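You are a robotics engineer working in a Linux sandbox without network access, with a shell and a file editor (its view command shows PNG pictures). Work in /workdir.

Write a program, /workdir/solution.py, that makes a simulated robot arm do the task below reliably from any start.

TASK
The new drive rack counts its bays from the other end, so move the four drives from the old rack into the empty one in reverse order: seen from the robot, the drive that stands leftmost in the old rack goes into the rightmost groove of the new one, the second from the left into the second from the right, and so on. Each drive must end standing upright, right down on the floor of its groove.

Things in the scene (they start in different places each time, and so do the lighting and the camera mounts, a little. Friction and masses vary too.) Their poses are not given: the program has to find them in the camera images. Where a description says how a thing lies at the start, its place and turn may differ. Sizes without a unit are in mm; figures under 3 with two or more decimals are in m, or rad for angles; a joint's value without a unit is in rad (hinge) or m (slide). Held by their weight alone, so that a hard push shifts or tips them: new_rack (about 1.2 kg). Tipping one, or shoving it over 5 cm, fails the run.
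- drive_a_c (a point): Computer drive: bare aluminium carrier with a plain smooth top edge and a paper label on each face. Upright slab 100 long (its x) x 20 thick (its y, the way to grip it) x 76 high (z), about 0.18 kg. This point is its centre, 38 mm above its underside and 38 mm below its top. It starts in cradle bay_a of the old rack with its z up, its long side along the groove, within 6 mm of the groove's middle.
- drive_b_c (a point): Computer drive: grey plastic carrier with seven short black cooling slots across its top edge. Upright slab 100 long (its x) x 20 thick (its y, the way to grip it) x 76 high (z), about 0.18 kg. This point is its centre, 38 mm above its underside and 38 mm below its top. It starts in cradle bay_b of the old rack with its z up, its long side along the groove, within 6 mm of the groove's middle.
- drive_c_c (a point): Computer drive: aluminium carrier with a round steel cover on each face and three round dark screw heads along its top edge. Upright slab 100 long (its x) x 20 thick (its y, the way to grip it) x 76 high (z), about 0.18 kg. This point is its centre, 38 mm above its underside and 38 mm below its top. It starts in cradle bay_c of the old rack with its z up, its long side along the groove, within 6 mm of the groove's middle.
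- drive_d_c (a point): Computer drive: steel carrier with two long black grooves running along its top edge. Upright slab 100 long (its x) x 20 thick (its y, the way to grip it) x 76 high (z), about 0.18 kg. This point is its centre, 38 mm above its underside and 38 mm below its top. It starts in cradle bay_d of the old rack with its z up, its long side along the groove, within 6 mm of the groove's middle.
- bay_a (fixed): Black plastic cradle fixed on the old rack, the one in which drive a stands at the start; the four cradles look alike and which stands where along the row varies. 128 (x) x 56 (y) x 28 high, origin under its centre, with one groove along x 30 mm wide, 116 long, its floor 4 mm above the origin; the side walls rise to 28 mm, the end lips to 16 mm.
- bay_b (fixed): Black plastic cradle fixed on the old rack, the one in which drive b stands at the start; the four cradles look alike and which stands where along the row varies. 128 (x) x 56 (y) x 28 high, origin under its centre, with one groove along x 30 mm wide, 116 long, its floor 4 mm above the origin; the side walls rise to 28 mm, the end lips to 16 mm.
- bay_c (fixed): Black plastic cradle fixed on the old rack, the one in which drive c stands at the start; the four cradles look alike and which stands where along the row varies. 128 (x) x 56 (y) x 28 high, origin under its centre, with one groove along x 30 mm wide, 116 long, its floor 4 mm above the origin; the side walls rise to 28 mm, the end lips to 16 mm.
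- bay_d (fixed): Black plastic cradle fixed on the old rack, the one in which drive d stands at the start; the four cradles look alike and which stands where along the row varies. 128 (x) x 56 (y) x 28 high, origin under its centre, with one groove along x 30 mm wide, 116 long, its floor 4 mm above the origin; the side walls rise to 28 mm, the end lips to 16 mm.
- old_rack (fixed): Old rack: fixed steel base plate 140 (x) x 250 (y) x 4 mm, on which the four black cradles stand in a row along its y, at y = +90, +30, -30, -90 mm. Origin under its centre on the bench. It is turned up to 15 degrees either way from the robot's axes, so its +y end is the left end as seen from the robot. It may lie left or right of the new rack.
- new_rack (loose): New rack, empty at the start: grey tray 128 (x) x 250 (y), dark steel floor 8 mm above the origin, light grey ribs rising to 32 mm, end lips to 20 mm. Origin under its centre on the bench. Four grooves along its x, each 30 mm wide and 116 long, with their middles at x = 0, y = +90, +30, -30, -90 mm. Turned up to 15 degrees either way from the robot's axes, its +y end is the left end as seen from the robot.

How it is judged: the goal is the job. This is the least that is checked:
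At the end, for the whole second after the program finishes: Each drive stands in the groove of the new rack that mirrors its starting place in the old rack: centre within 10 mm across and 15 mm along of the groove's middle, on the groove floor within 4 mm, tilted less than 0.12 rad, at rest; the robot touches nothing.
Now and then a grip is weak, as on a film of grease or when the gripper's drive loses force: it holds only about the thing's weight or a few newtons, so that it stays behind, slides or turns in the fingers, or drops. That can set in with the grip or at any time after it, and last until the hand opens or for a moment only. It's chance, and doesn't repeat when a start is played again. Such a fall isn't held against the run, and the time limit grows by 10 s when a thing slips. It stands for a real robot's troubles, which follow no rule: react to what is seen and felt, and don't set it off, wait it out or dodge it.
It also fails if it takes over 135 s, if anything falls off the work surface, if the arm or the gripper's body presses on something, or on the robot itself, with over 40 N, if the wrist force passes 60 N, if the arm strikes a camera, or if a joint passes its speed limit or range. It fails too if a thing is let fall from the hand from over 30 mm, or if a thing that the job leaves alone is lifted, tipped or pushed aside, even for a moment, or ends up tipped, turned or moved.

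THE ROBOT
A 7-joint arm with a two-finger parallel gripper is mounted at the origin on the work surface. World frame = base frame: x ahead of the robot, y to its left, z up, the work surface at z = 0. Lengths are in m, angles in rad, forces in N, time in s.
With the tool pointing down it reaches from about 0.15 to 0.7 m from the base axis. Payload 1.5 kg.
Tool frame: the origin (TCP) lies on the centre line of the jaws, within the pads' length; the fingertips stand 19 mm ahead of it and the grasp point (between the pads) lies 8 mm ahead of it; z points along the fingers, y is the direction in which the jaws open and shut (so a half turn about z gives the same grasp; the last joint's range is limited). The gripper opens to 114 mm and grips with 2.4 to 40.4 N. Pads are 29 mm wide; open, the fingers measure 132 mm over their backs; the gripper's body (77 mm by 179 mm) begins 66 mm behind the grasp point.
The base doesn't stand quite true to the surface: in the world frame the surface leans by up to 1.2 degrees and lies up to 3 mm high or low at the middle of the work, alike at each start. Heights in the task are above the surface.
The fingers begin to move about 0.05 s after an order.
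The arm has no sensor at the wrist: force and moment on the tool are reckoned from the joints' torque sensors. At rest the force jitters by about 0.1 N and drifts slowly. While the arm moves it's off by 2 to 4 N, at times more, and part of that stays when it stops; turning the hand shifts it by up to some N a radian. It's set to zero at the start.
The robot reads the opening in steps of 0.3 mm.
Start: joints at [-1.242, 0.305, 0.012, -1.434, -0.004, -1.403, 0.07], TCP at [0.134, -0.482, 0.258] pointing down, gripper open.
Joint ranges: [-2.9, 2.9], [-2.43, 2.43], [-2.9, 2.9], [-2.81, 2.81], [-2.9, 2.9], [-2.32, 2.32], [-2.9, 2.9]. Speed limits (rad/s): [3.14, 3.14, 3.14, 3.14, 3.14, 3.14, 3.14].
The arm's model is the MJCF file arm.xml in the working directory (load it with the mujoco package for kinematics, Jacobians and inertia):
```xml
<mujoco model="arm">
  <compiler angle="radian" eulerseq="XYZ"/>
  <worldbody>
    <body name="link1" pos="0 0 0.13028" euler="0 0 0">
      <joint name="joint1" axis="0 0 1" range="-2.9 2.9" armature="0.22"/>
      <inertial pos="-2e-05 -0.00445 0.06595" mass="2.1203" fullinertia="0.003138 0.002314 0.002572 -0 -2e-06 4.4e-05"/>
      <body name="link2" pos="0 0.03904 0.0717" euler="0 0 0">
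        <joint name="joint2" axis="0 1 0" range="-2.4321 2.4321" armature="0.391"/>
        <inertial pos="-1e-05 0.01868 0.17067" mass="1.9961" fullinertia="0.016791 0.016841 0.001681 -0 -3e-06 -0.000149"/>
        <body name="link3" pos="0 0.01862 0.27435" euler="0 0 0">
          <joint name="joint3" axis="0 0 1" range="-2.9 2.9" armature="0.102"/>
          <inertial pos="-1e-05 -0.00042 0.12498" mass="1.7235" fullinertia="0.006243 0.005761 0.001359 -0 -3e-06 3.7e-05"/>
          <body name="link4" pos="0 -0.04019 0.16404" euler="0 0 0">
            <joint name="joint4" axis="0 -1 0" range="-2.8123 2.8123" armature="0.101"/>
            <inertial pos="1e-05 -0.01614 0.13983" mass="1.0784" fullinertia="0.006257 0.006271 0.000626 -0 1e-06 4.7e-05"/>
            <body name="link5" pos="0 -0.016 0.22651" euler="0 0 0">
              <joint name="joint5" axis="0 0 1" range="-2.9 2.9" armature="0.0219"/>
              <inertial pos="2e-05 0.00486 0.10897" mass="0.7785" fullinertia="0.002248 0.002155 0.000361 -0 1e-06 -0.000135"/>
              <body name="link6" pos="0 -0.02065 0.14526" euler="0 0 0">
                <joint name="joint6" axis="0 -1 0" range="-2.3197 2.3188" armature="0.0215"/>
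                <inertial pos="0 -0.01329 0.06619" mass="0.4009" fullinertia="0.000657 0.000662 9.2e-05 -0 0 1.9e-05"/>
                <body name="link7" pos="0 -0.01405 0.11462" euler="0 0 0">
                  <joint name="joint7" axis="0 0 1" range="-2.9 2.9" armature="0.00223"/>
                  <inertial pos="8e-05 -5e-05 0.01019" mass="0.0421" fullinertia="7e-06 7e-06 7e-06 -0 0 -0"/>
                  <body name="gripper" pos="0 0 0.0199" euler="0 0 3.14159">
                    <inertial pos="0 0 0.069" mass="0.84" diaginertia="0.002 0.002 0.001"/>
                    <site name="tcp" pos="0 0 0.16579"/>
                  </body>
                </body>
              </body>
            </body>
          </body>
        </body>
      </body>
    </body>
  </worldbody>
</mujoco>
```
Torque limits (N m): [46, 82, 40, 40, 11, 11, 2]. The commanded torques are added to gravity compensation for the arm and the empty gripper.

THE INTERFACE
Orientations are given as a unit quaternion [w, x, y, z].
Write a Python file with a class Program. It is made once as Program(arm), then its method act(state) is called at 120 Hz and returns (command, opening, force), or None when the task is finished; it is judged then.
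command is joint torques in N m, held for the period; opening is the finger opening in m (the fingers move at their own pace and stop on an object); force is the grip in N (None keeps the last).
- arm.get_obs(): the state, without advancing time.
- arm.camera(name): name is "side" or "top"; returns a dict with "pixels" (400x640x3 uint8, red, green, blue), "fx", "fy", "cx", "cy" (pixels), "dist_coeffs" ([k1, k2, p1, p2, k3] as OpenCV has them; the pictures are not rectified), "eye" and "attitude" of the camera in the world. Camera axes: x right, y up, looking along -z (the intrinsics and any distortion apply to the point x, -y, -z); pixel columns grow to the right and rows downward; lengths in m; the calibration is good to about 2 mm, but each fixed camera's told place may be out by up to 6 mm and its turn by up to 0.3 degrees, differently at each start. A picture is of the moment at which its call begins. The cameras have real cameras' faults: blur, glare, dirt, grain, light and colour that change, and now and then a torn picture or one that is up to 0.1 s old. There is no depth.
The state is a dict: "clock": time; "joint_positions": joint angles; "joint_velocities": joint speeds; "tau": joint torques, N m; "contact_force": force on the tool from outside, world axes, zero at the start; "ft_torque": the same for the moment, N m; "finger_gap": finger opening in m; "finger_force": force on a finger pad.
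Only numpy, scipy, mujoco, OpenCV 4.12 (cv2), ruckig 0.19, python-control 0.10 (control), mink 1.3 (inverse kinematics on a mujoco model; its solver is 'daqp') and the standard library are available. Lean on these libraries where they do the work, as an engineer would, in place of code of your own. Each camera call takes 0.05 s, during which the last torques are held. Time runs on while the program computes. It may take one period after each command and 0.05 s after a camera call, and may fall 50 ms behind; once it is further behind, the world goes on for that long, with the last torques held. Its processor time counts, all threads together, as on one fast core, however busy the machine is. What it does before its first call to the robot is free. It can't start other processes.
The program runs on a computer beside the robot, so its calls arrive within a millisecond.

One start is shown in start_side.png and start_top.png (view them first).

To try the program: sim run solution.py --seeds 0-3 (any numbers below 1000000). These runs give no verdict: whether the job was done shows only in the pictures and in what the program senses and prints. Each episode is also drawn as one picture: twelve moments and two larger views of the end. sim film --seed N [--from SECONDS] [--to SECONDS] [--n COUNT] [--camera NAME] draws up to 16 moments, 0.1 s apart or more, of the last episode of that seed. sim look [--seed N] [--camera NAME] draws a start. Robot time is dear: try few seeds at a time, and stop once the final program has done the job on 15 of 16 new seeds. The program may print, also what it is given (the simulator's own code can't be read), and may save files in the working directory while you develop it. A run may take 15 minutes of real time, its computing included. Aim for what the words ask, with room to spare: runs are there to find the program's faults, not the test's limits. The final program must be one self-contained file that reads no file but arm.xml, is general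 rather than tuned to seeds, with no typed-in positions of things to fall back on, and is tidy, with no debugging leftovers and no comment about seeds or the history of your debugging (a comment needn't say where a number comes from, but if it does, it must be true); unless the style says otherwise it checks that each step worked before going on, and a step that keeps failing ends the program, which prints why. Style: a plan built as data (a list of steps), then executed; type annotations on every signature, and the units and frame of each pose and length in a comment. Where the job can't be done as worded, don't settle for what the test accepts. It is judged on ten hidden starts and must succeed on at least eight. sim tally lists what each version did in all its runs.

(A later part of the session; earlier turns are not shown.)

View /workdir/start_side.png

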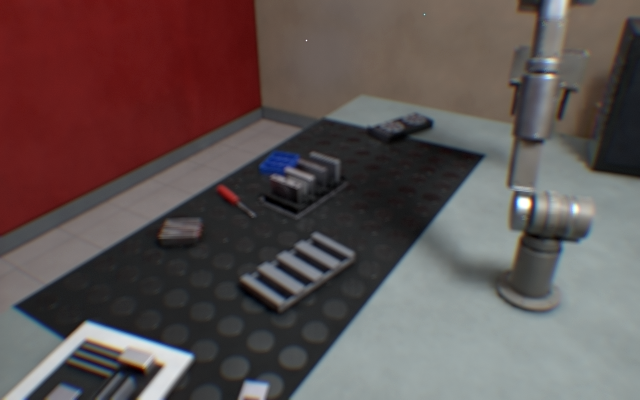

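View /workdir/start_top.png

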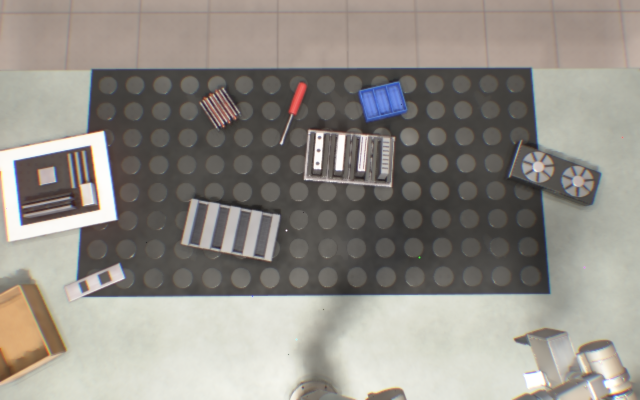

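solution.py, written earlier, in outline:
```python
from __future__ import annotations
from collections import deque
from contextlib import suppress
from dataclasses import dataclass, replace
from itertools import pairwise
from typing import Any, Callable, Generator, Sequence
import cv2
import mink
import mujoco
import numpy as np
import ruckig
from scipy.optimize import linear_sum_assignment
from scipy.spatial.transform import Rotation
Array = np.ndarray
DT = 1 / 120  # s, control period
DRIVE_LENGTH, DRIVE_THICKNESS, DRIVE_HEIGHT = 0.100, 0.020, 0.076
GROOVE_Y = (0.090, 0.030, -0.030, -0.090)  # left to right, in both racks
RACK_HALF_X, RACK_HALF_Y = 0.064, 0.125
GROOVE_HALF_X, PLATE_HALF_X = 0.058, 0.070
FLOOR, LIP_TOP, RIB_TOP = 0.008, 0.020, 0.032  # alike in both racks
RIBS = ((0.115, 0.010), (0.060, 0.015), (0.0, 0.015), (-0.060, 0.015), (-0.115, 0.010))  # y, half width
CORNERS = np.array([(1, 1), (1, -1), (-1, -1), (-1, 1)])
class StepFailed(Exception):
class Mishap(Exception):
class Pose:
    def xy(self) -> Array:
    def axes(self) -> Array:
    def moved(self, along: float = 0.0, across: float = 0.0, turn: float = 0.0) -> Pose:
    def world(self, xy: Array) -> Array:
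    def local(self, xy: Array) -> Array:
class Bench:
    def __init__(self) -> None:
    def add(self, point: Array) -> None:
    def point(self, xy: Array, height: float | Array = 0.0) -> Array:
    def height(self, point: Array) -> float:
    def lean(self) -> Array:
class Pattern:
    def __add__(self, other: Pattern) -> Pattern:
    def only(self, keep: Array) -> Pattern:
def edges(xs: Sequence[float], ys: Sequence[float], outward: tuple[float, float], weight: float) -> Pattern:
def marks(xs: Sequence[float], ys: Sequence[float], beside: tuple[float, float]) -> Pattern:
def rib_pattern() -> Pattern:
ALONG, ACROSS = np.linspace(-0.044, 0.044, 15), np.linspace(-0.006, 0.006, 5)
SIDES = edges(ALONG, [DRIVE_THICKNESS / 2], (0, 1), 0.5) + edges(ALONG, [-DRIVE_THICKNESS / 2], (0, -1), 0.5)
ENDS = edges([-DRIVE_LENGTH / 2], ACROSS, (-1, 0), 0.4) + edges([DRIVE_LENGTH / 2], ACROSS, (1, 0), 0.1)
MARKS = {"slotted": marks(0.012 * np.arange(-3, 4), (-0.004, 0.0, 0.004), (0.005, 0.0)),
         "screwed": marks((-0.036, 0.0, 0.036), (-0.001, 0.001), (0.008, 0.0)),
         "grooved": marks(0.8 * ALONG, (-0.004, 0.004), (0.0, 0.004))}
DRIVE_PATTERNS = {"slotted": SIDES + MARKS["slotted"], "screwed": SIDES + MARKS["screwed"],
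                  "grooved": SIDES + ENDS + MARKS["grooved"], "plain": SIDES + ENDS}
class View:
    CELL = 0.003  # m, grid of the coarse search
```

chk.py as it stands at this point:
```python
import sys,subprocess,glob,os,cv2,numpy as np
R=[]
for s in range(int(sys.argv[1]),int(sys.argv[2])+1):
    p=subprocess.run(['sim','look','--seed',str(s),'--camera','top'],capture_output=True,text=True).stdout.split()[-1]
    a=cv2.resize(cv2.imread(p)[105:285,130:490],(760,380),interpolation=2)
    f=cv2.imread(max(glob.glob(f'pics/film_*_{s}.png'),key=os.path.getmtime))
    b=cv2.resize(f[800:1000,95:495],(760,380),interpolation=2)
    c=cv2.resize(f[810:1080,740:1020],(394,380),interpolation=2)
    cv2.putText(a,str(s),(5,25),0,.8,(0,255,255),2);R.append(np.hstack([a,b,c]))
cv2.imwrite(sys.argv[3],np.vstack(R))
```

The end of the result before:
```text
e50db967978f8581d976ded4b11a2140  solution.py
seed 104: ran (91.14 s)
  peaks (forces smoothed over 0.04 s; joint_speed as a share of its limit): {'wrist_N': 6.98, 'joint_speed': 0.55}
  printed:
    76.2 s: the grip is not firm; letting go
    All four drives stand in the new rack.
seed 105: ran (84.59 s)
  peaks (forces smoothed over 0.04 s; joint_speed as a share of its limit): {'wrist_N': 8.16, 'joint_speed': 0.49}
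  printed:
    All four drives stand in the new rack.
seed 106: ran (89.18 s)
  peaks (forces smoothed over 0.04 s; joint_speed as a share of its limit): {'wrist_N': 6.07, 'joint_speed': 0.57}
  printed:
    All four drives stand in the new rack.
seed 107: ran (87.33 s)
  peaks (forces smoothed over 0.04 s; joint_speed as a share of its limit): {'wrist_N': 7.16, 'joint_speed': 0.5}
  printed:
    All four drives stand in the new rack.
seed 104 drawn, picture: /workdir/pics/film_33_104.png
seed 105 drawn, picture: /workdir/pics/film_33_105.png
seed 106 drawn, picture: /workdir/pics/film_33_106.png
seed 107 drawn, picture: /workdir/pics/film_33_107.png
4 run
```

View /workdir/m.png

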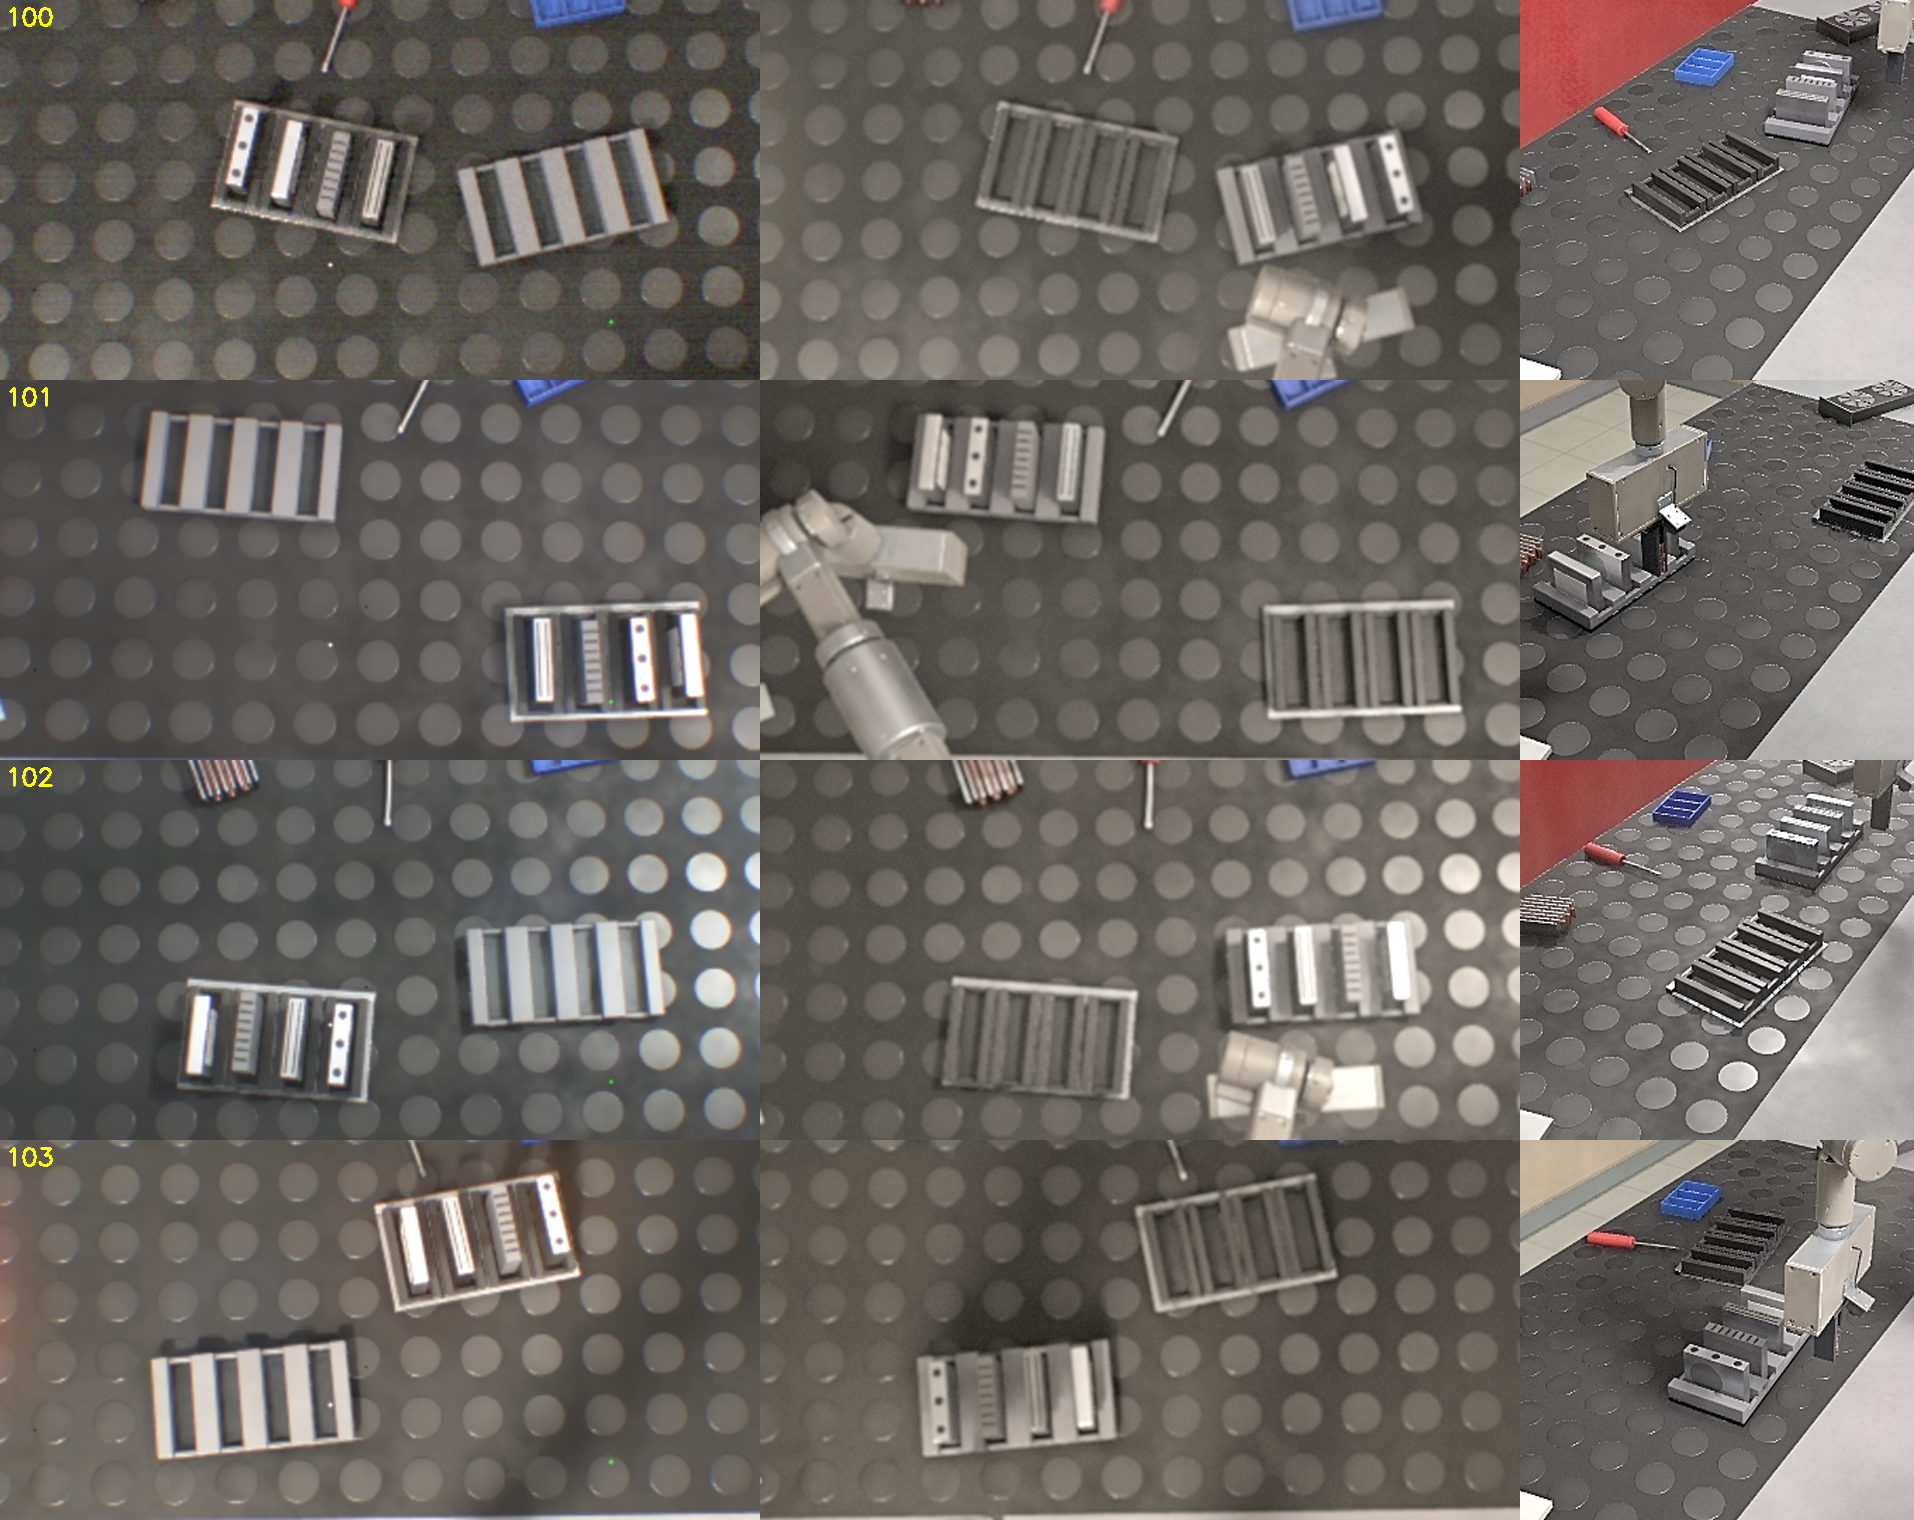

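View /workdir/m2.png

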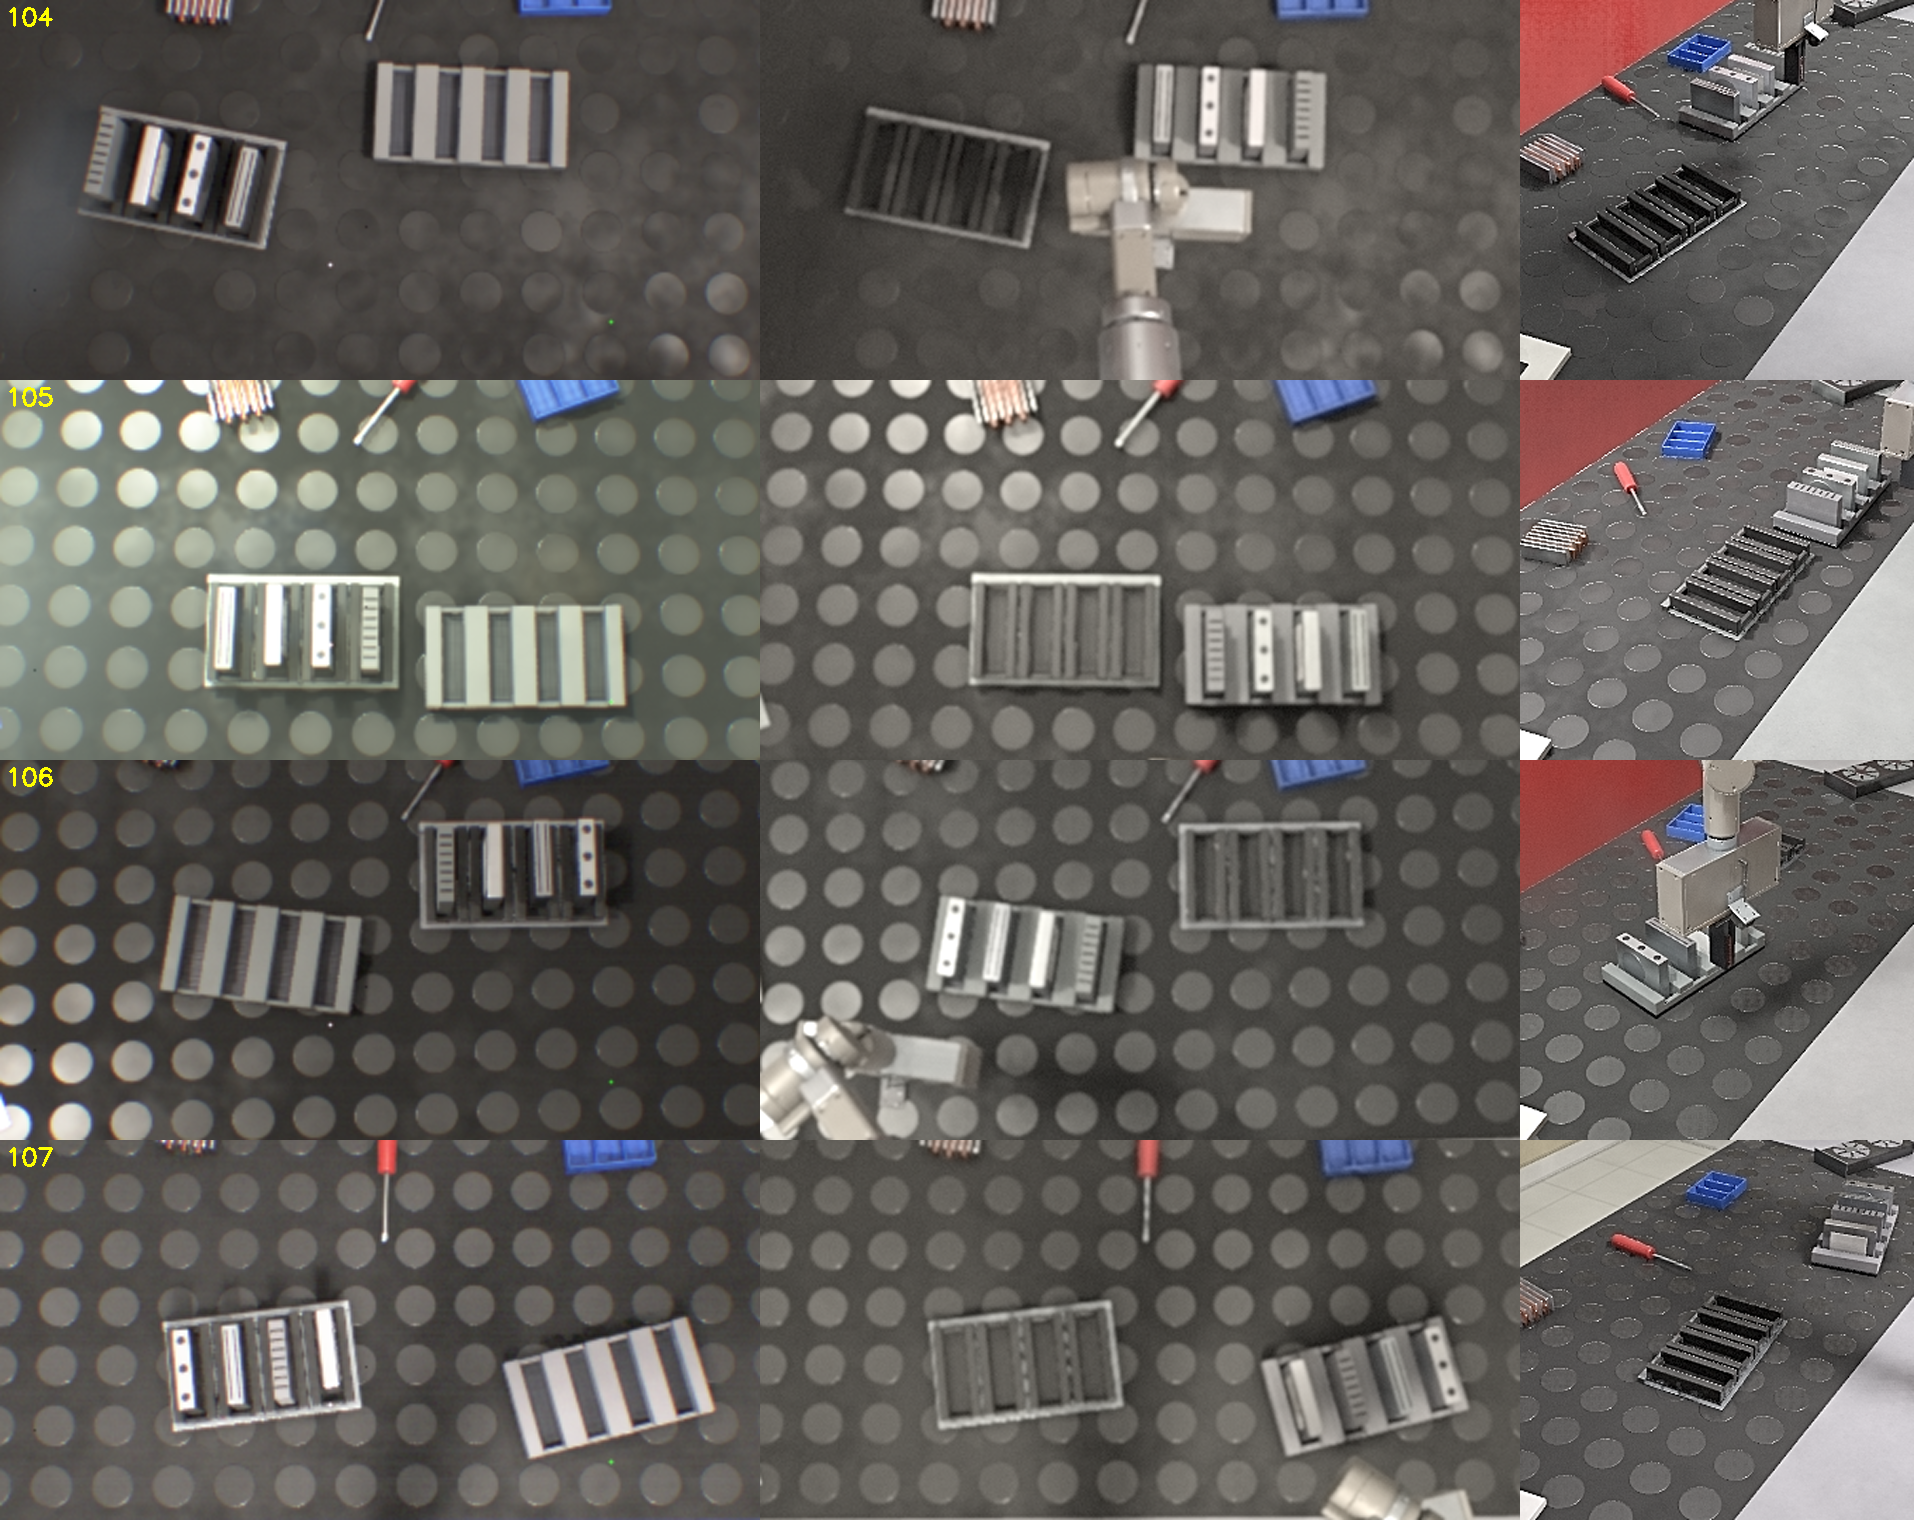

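```bash
cd /workdir; cat > rt.py <<'E'
from solution import *
c=Cell(None,Hand());r=np.random.default_rng(0);bad=0;n=0;D=[]
while n<3000:
    sg=r.choice([-1,1])
    c.old=Pose(r.uniform(.42,.66),sg*r.uniform(.07,.30),r.uniform(-.26,.26));c.new=Pose(r.uniform(.42,.66),-sg*r.uniform(.10,.34),r.uniform(-.26,.26))
    if np.linalg.norm(c.old.xy-c.new.xy)<.28: continue
    n+=1
    if any(c.over_rack(k.moved(-FRONT,y),.004) for k in(c.old,c.new) for y in GROOVE_Y): bad+=1;D.append(abs(c.old.y-c.new.y))
print(bad/n,np.percentile(D,[0,50,90,100]))
E
python rt.py; python - <<'E'
import subprocess,cv2,numpy as np
T=[]
for s in range(200,248):
    p=subprocess.run(['sim','look','--seed',str(s),'--camera','top'],capture_output=True,text=True).stdout.split()[-1]
    a=cv2.imread(p)[70:300,130:470].copy();cv2.putText(a,str(s),(3,15),0,.5,(0,255,255),1);T.append(a)
cv2.imwrite('/workdir/m.png',np.vstack([np.hstack(T[k:k+6]) for k in range(0,48,6)]))
E
```

View /workdir/m.png

```text
0.004666666666666667 [0.21295205 0.2444141  0.26042586 0.26634991]
```

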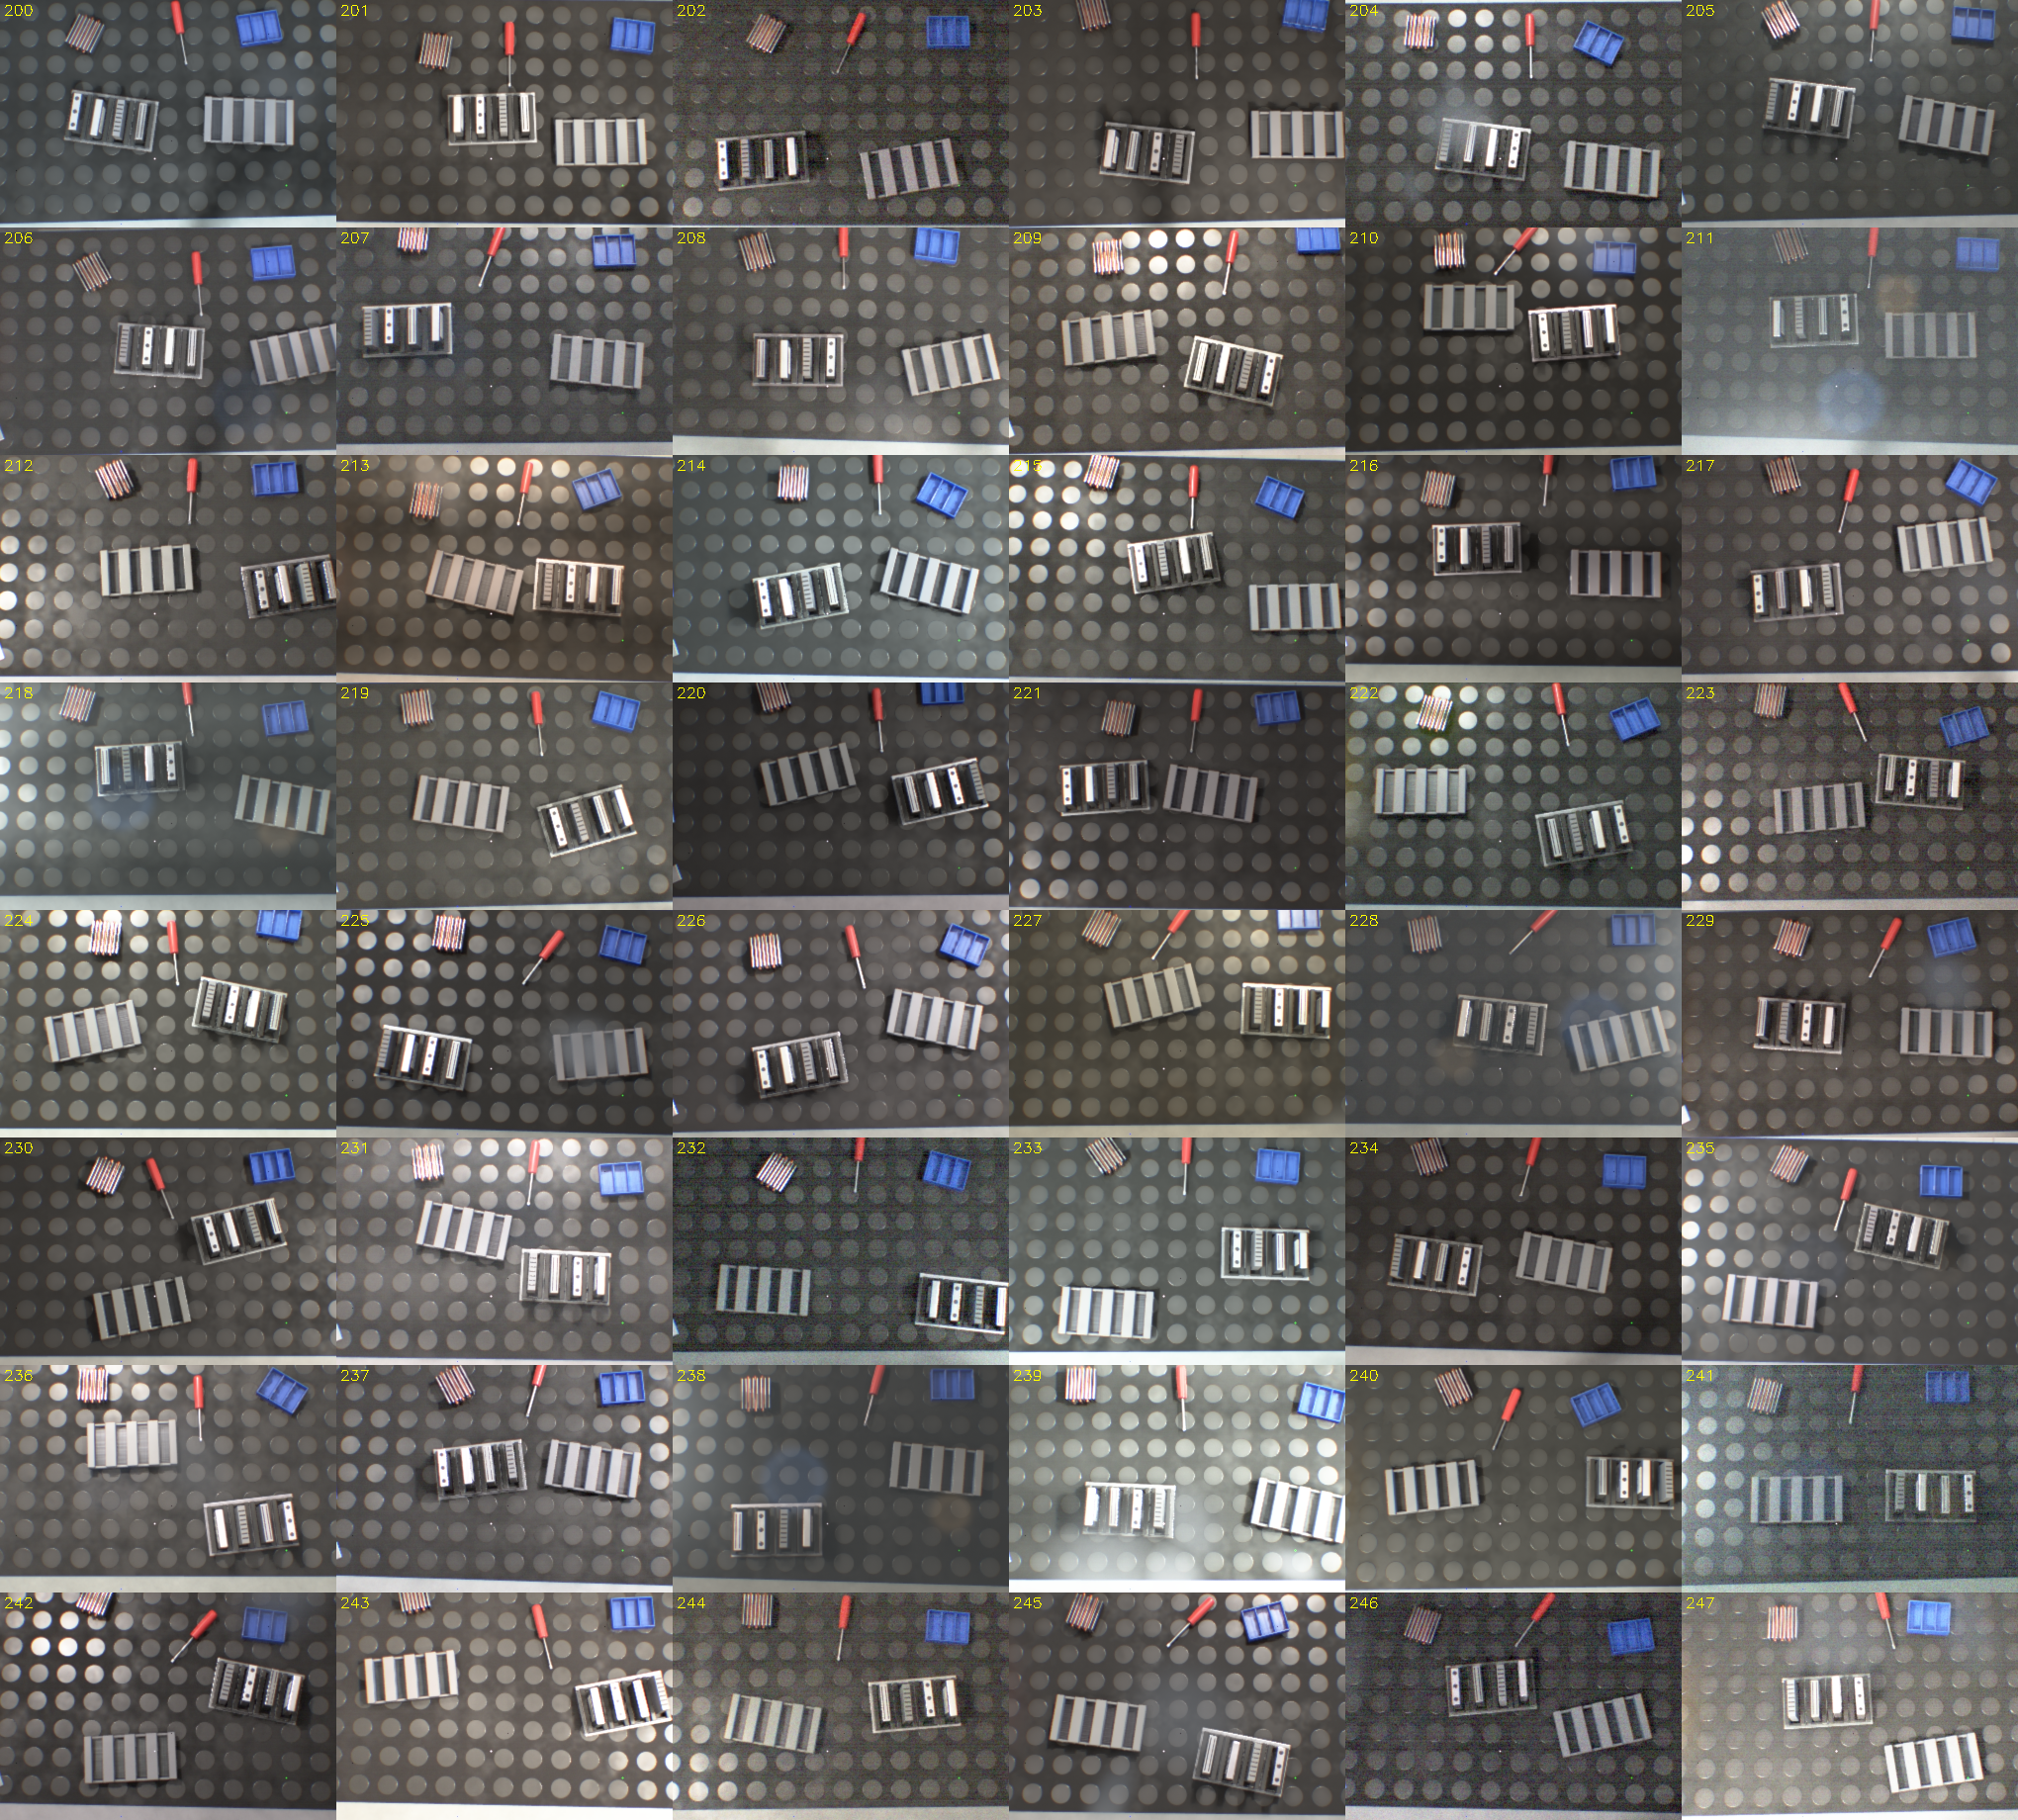

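```bash
cd /workdir; for s in 230 231 211 239; do sim run solution.py --seeds $s; done; sed -i 's/range(int(sys.argv\[1\]),int(sys.argv\[2\])+1)/map(int,sys.argv[2:])/; s/imwrite(sys.argv\[3\]/imwrite(sys.argv[1]/' chk.py; python chk.py m.png 230 231 211 239
```

View /workdir/m.png

```text
seed 230: ran (103.55 s)
  peaks (forces smoothed over 0.04 s; joint_speed as a share of its limit): {'wrist_N': 10.63, 'joint_speed': 0.6}
  printed:
    40.6 s, drive 2: its weight left the hand
    All four drives stand in the new rack.
seed 230 drawn, picture: /workdir/pics/film_34_230.png
1 run
seed 231: ran (87.92 s)
  peaks (forces smoothed over 0.04 s; joint_speed as a share of its limit): {'wrist_N': 6.79, 'joint_speed': 0.5}
  printed:
    24.8 s: the grip is not firm; letting go
    All four drives stand in the new rack.
seed 231 drawn, picture: /workdir/pics/film_35_231.png
1 run
seed 211: ran (85.27 s)
  peaks (forces smoothed over 0.04 s; joint_speed as a share of its limit): {'wrist_N': 5.62, 'joint_speed': 0.54}
  printed:
    All four drives stand in the new rack.
seed 211 drawn, picture: /workdir/pics/film_36_211.png
1 run
seed 239: ran (85.68 s)
  peaks (forces smoothed over 0.04 s; joint_speed as a share of its limit): {'wrist_N': 7.22, 'joint_speed': 0.53}
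  printed:
    All four drives stand in the new rack.
seed 239 drawn, picture: /workdir/pics/film_37_239.png
1 run
```

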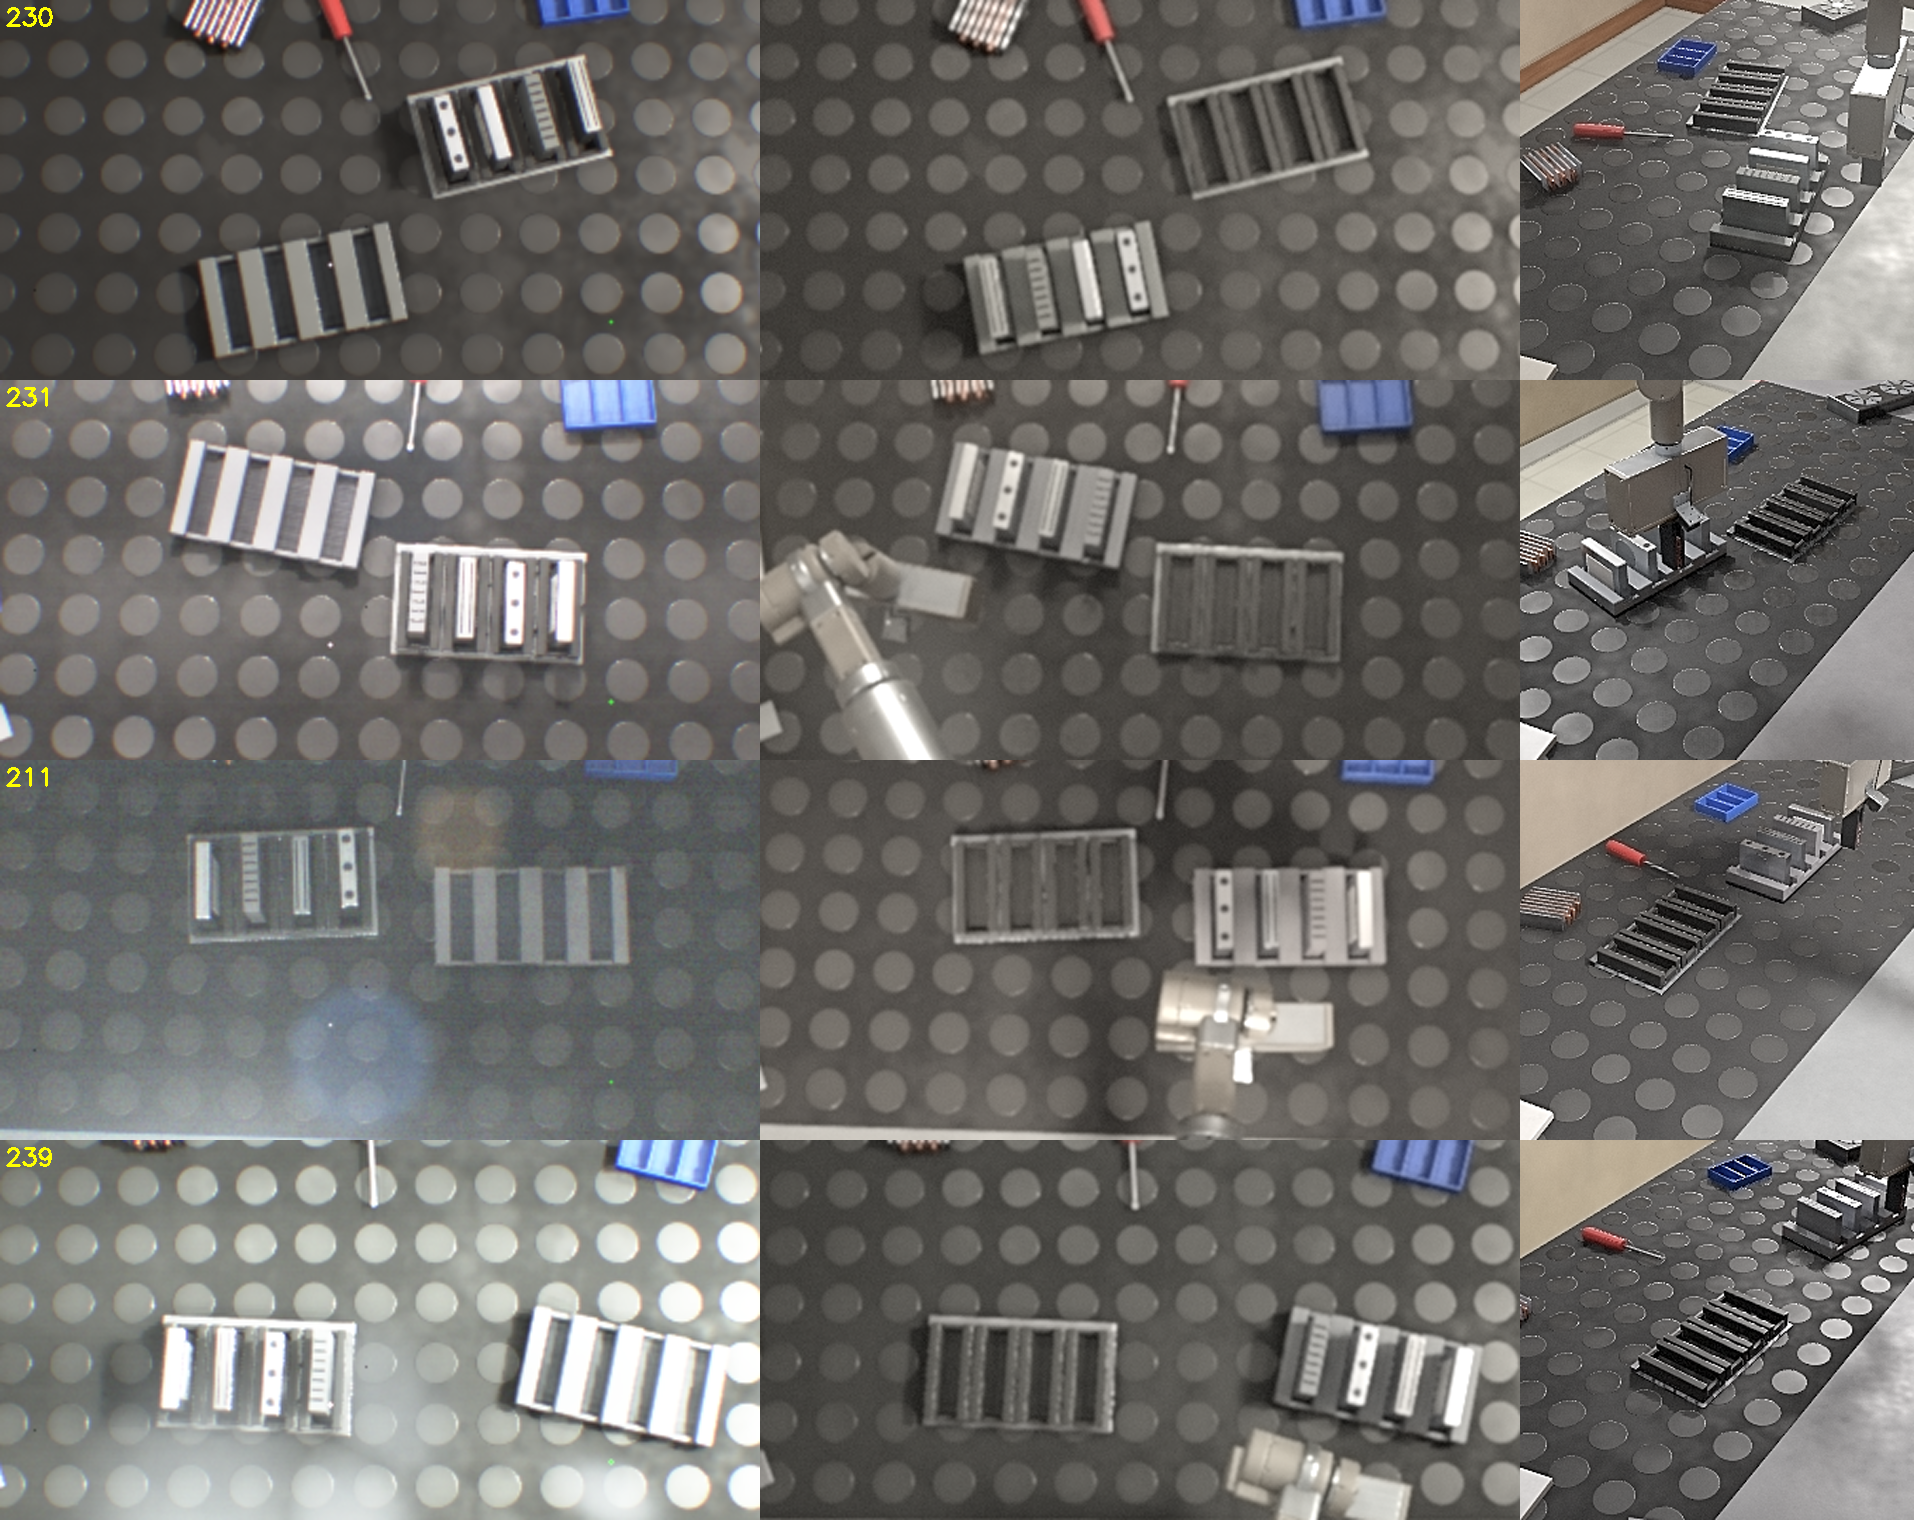

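```bash
cd /workdir; for s in 225 213 243 204; do sim run solution.py --seeds $s; done; python chk.py m.png 225 213 243 204; md5sum solution.py; sim tally; grep -niE "DEV\b|STAT\b|seed|pickle" solution.py; python - <<'E'
import ast
for n in ast.walk(ast.parse(open('/workdir/solution.py').read())):
    if isinstance(n,ast.FunctionDef) and (n.returns is None or any(a.annotation is None and a.arg!='self' for a in n.args.args)): print('unannotated',n.name)
E
```

View /workdir/m.png

```text
seed 225: ran (114.12 s)
  peaks (forces smoothed over 0.04 s; joint_speed as a share of its limit): {'wrist_N': 8.02, 'joint_speed': 0.55}
  printed:
    25.2 s: the grip is not firm; letting go
    26.9 s: the grip is not firm; letting go
    27.3 s, drive 1: the fingers slide on it
    85.1 s, drive 4: the grip lost its force
    All four drives stand in the new rack.
seed 225 drawn, picture: /workdir/pics/film_38_225.png
1 run
seed 213: ran (83.72 s)
  peaks (forces smoothed over 0.04 s; joint_speed as a share of its limit): {'wrist_N': 6.52, 'joint_speed': 0.46}
  printed:
    All four drives stand in the new rack.
seed 213 drawn, picture: /workdir/pics/film_39_213.png
1 run
seed 243: ran (92.0 s)
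  peaks (forces smoothed over 0.04 s; joint_speed as a share of its limit): {'wrist_N': 6.78, 'joint_speed': 0.62}
  printed:
    All four drives stand in the new rack.
seed 243 drawn, picture: /workdir/pics/film_40_243.png
1 run
seed 204: ran (108.72 s)
  peaks (forces smoothed over 0.04 s; joint_speed as a share of its limit): {'wrist_N': 8.44, 'joint_speed': 0.57}
  printed:
    40.1 s: the grip is not firm; letting go
    44.0 s, drive 2: the grip lost its force
    81.5 s, drive 4: the grip lost its force
    All four drives stand in the new rack.
seed 204 drawn, picture: /workdir/pics/film_41_204.png
1 run
e50db967978f8581d976ded4b11a2140  solution.py
version 1, probe.py: 2 runs, on seeds 0-1; peak wrist force 2 N, highest fall 0 mm, largest shift of a thing to be left alone 0 mm
version 2, probe.py: 12 runs, on seeds 0-11; peak wrist force 2 N, highest fall 0 mm, largest shift of a thing to be left alone 0 mm
version 3, t.py: 1 runs, on seeds 0; peak wrist force 12 N, highest fall 0 mm, largest shift of a thing to be left alone 0 mm
version 4, t.py: 1 runs, on seeds 0; peak wrist force 13 N, highest fall 0 mm, largest shift of a thing to be left alone 0 mm
version 5, t.py: 1 runs, on seeds 1; peak wrist force 13 N, highest fall 0 mm, largest shift of a thing to be left alone 0 mm
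version 6, t.py: 3 runs, on seeds 0-2; peak wrist force 19 N, highest fall 1 mm, largest shift of a thing to be left alone 0 mm
version 7, t.py: 3 runs, on seeds 3-5; peak wrist force 26 N, highest fall 0 mm, largest shift of a thing to be left alone 0 mm
version 8, t.py: 1 runs, on seeds 3; peak wrist force 9 N, highest fall 3 mm, largest shift of a thing to be left alone 0 mm
version 9, t.py: 1 runs, on seeds 9; peak wrist force 13 N, highest fall 12 mm, largest shift of a thing to be left alone 0 mm
version 10, solution.py as it stands: 16 runs, on seeds 100-107,204,211,213,225,230-231,239,243; peak wrist force 11 N, highest fall 3 mm, largest shift of a thing to be left alone 0 mm
```

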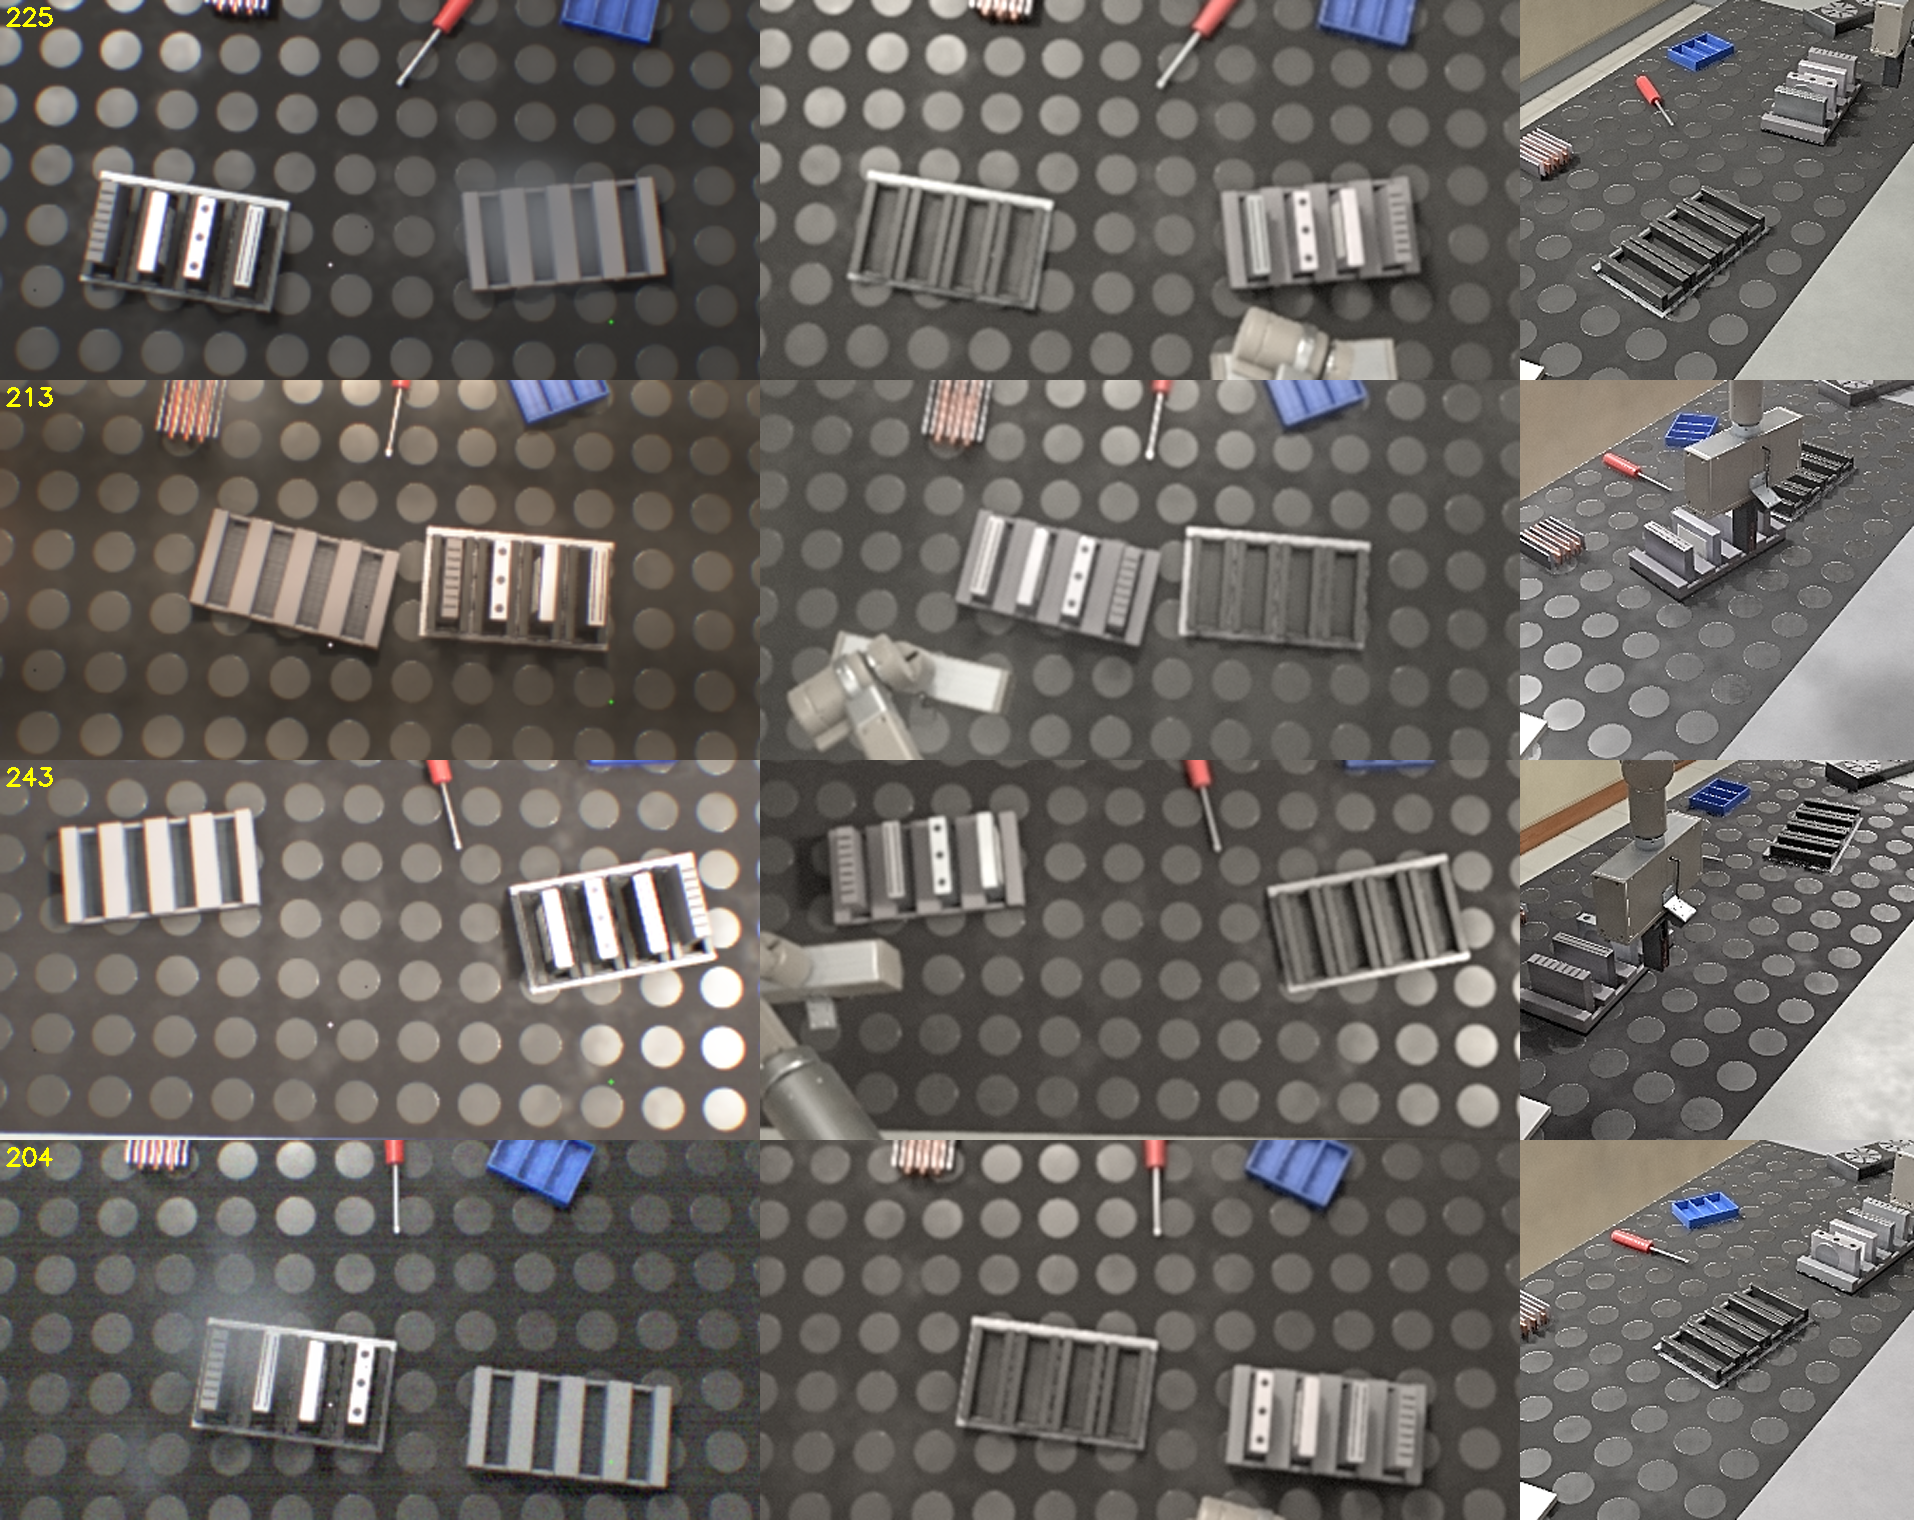

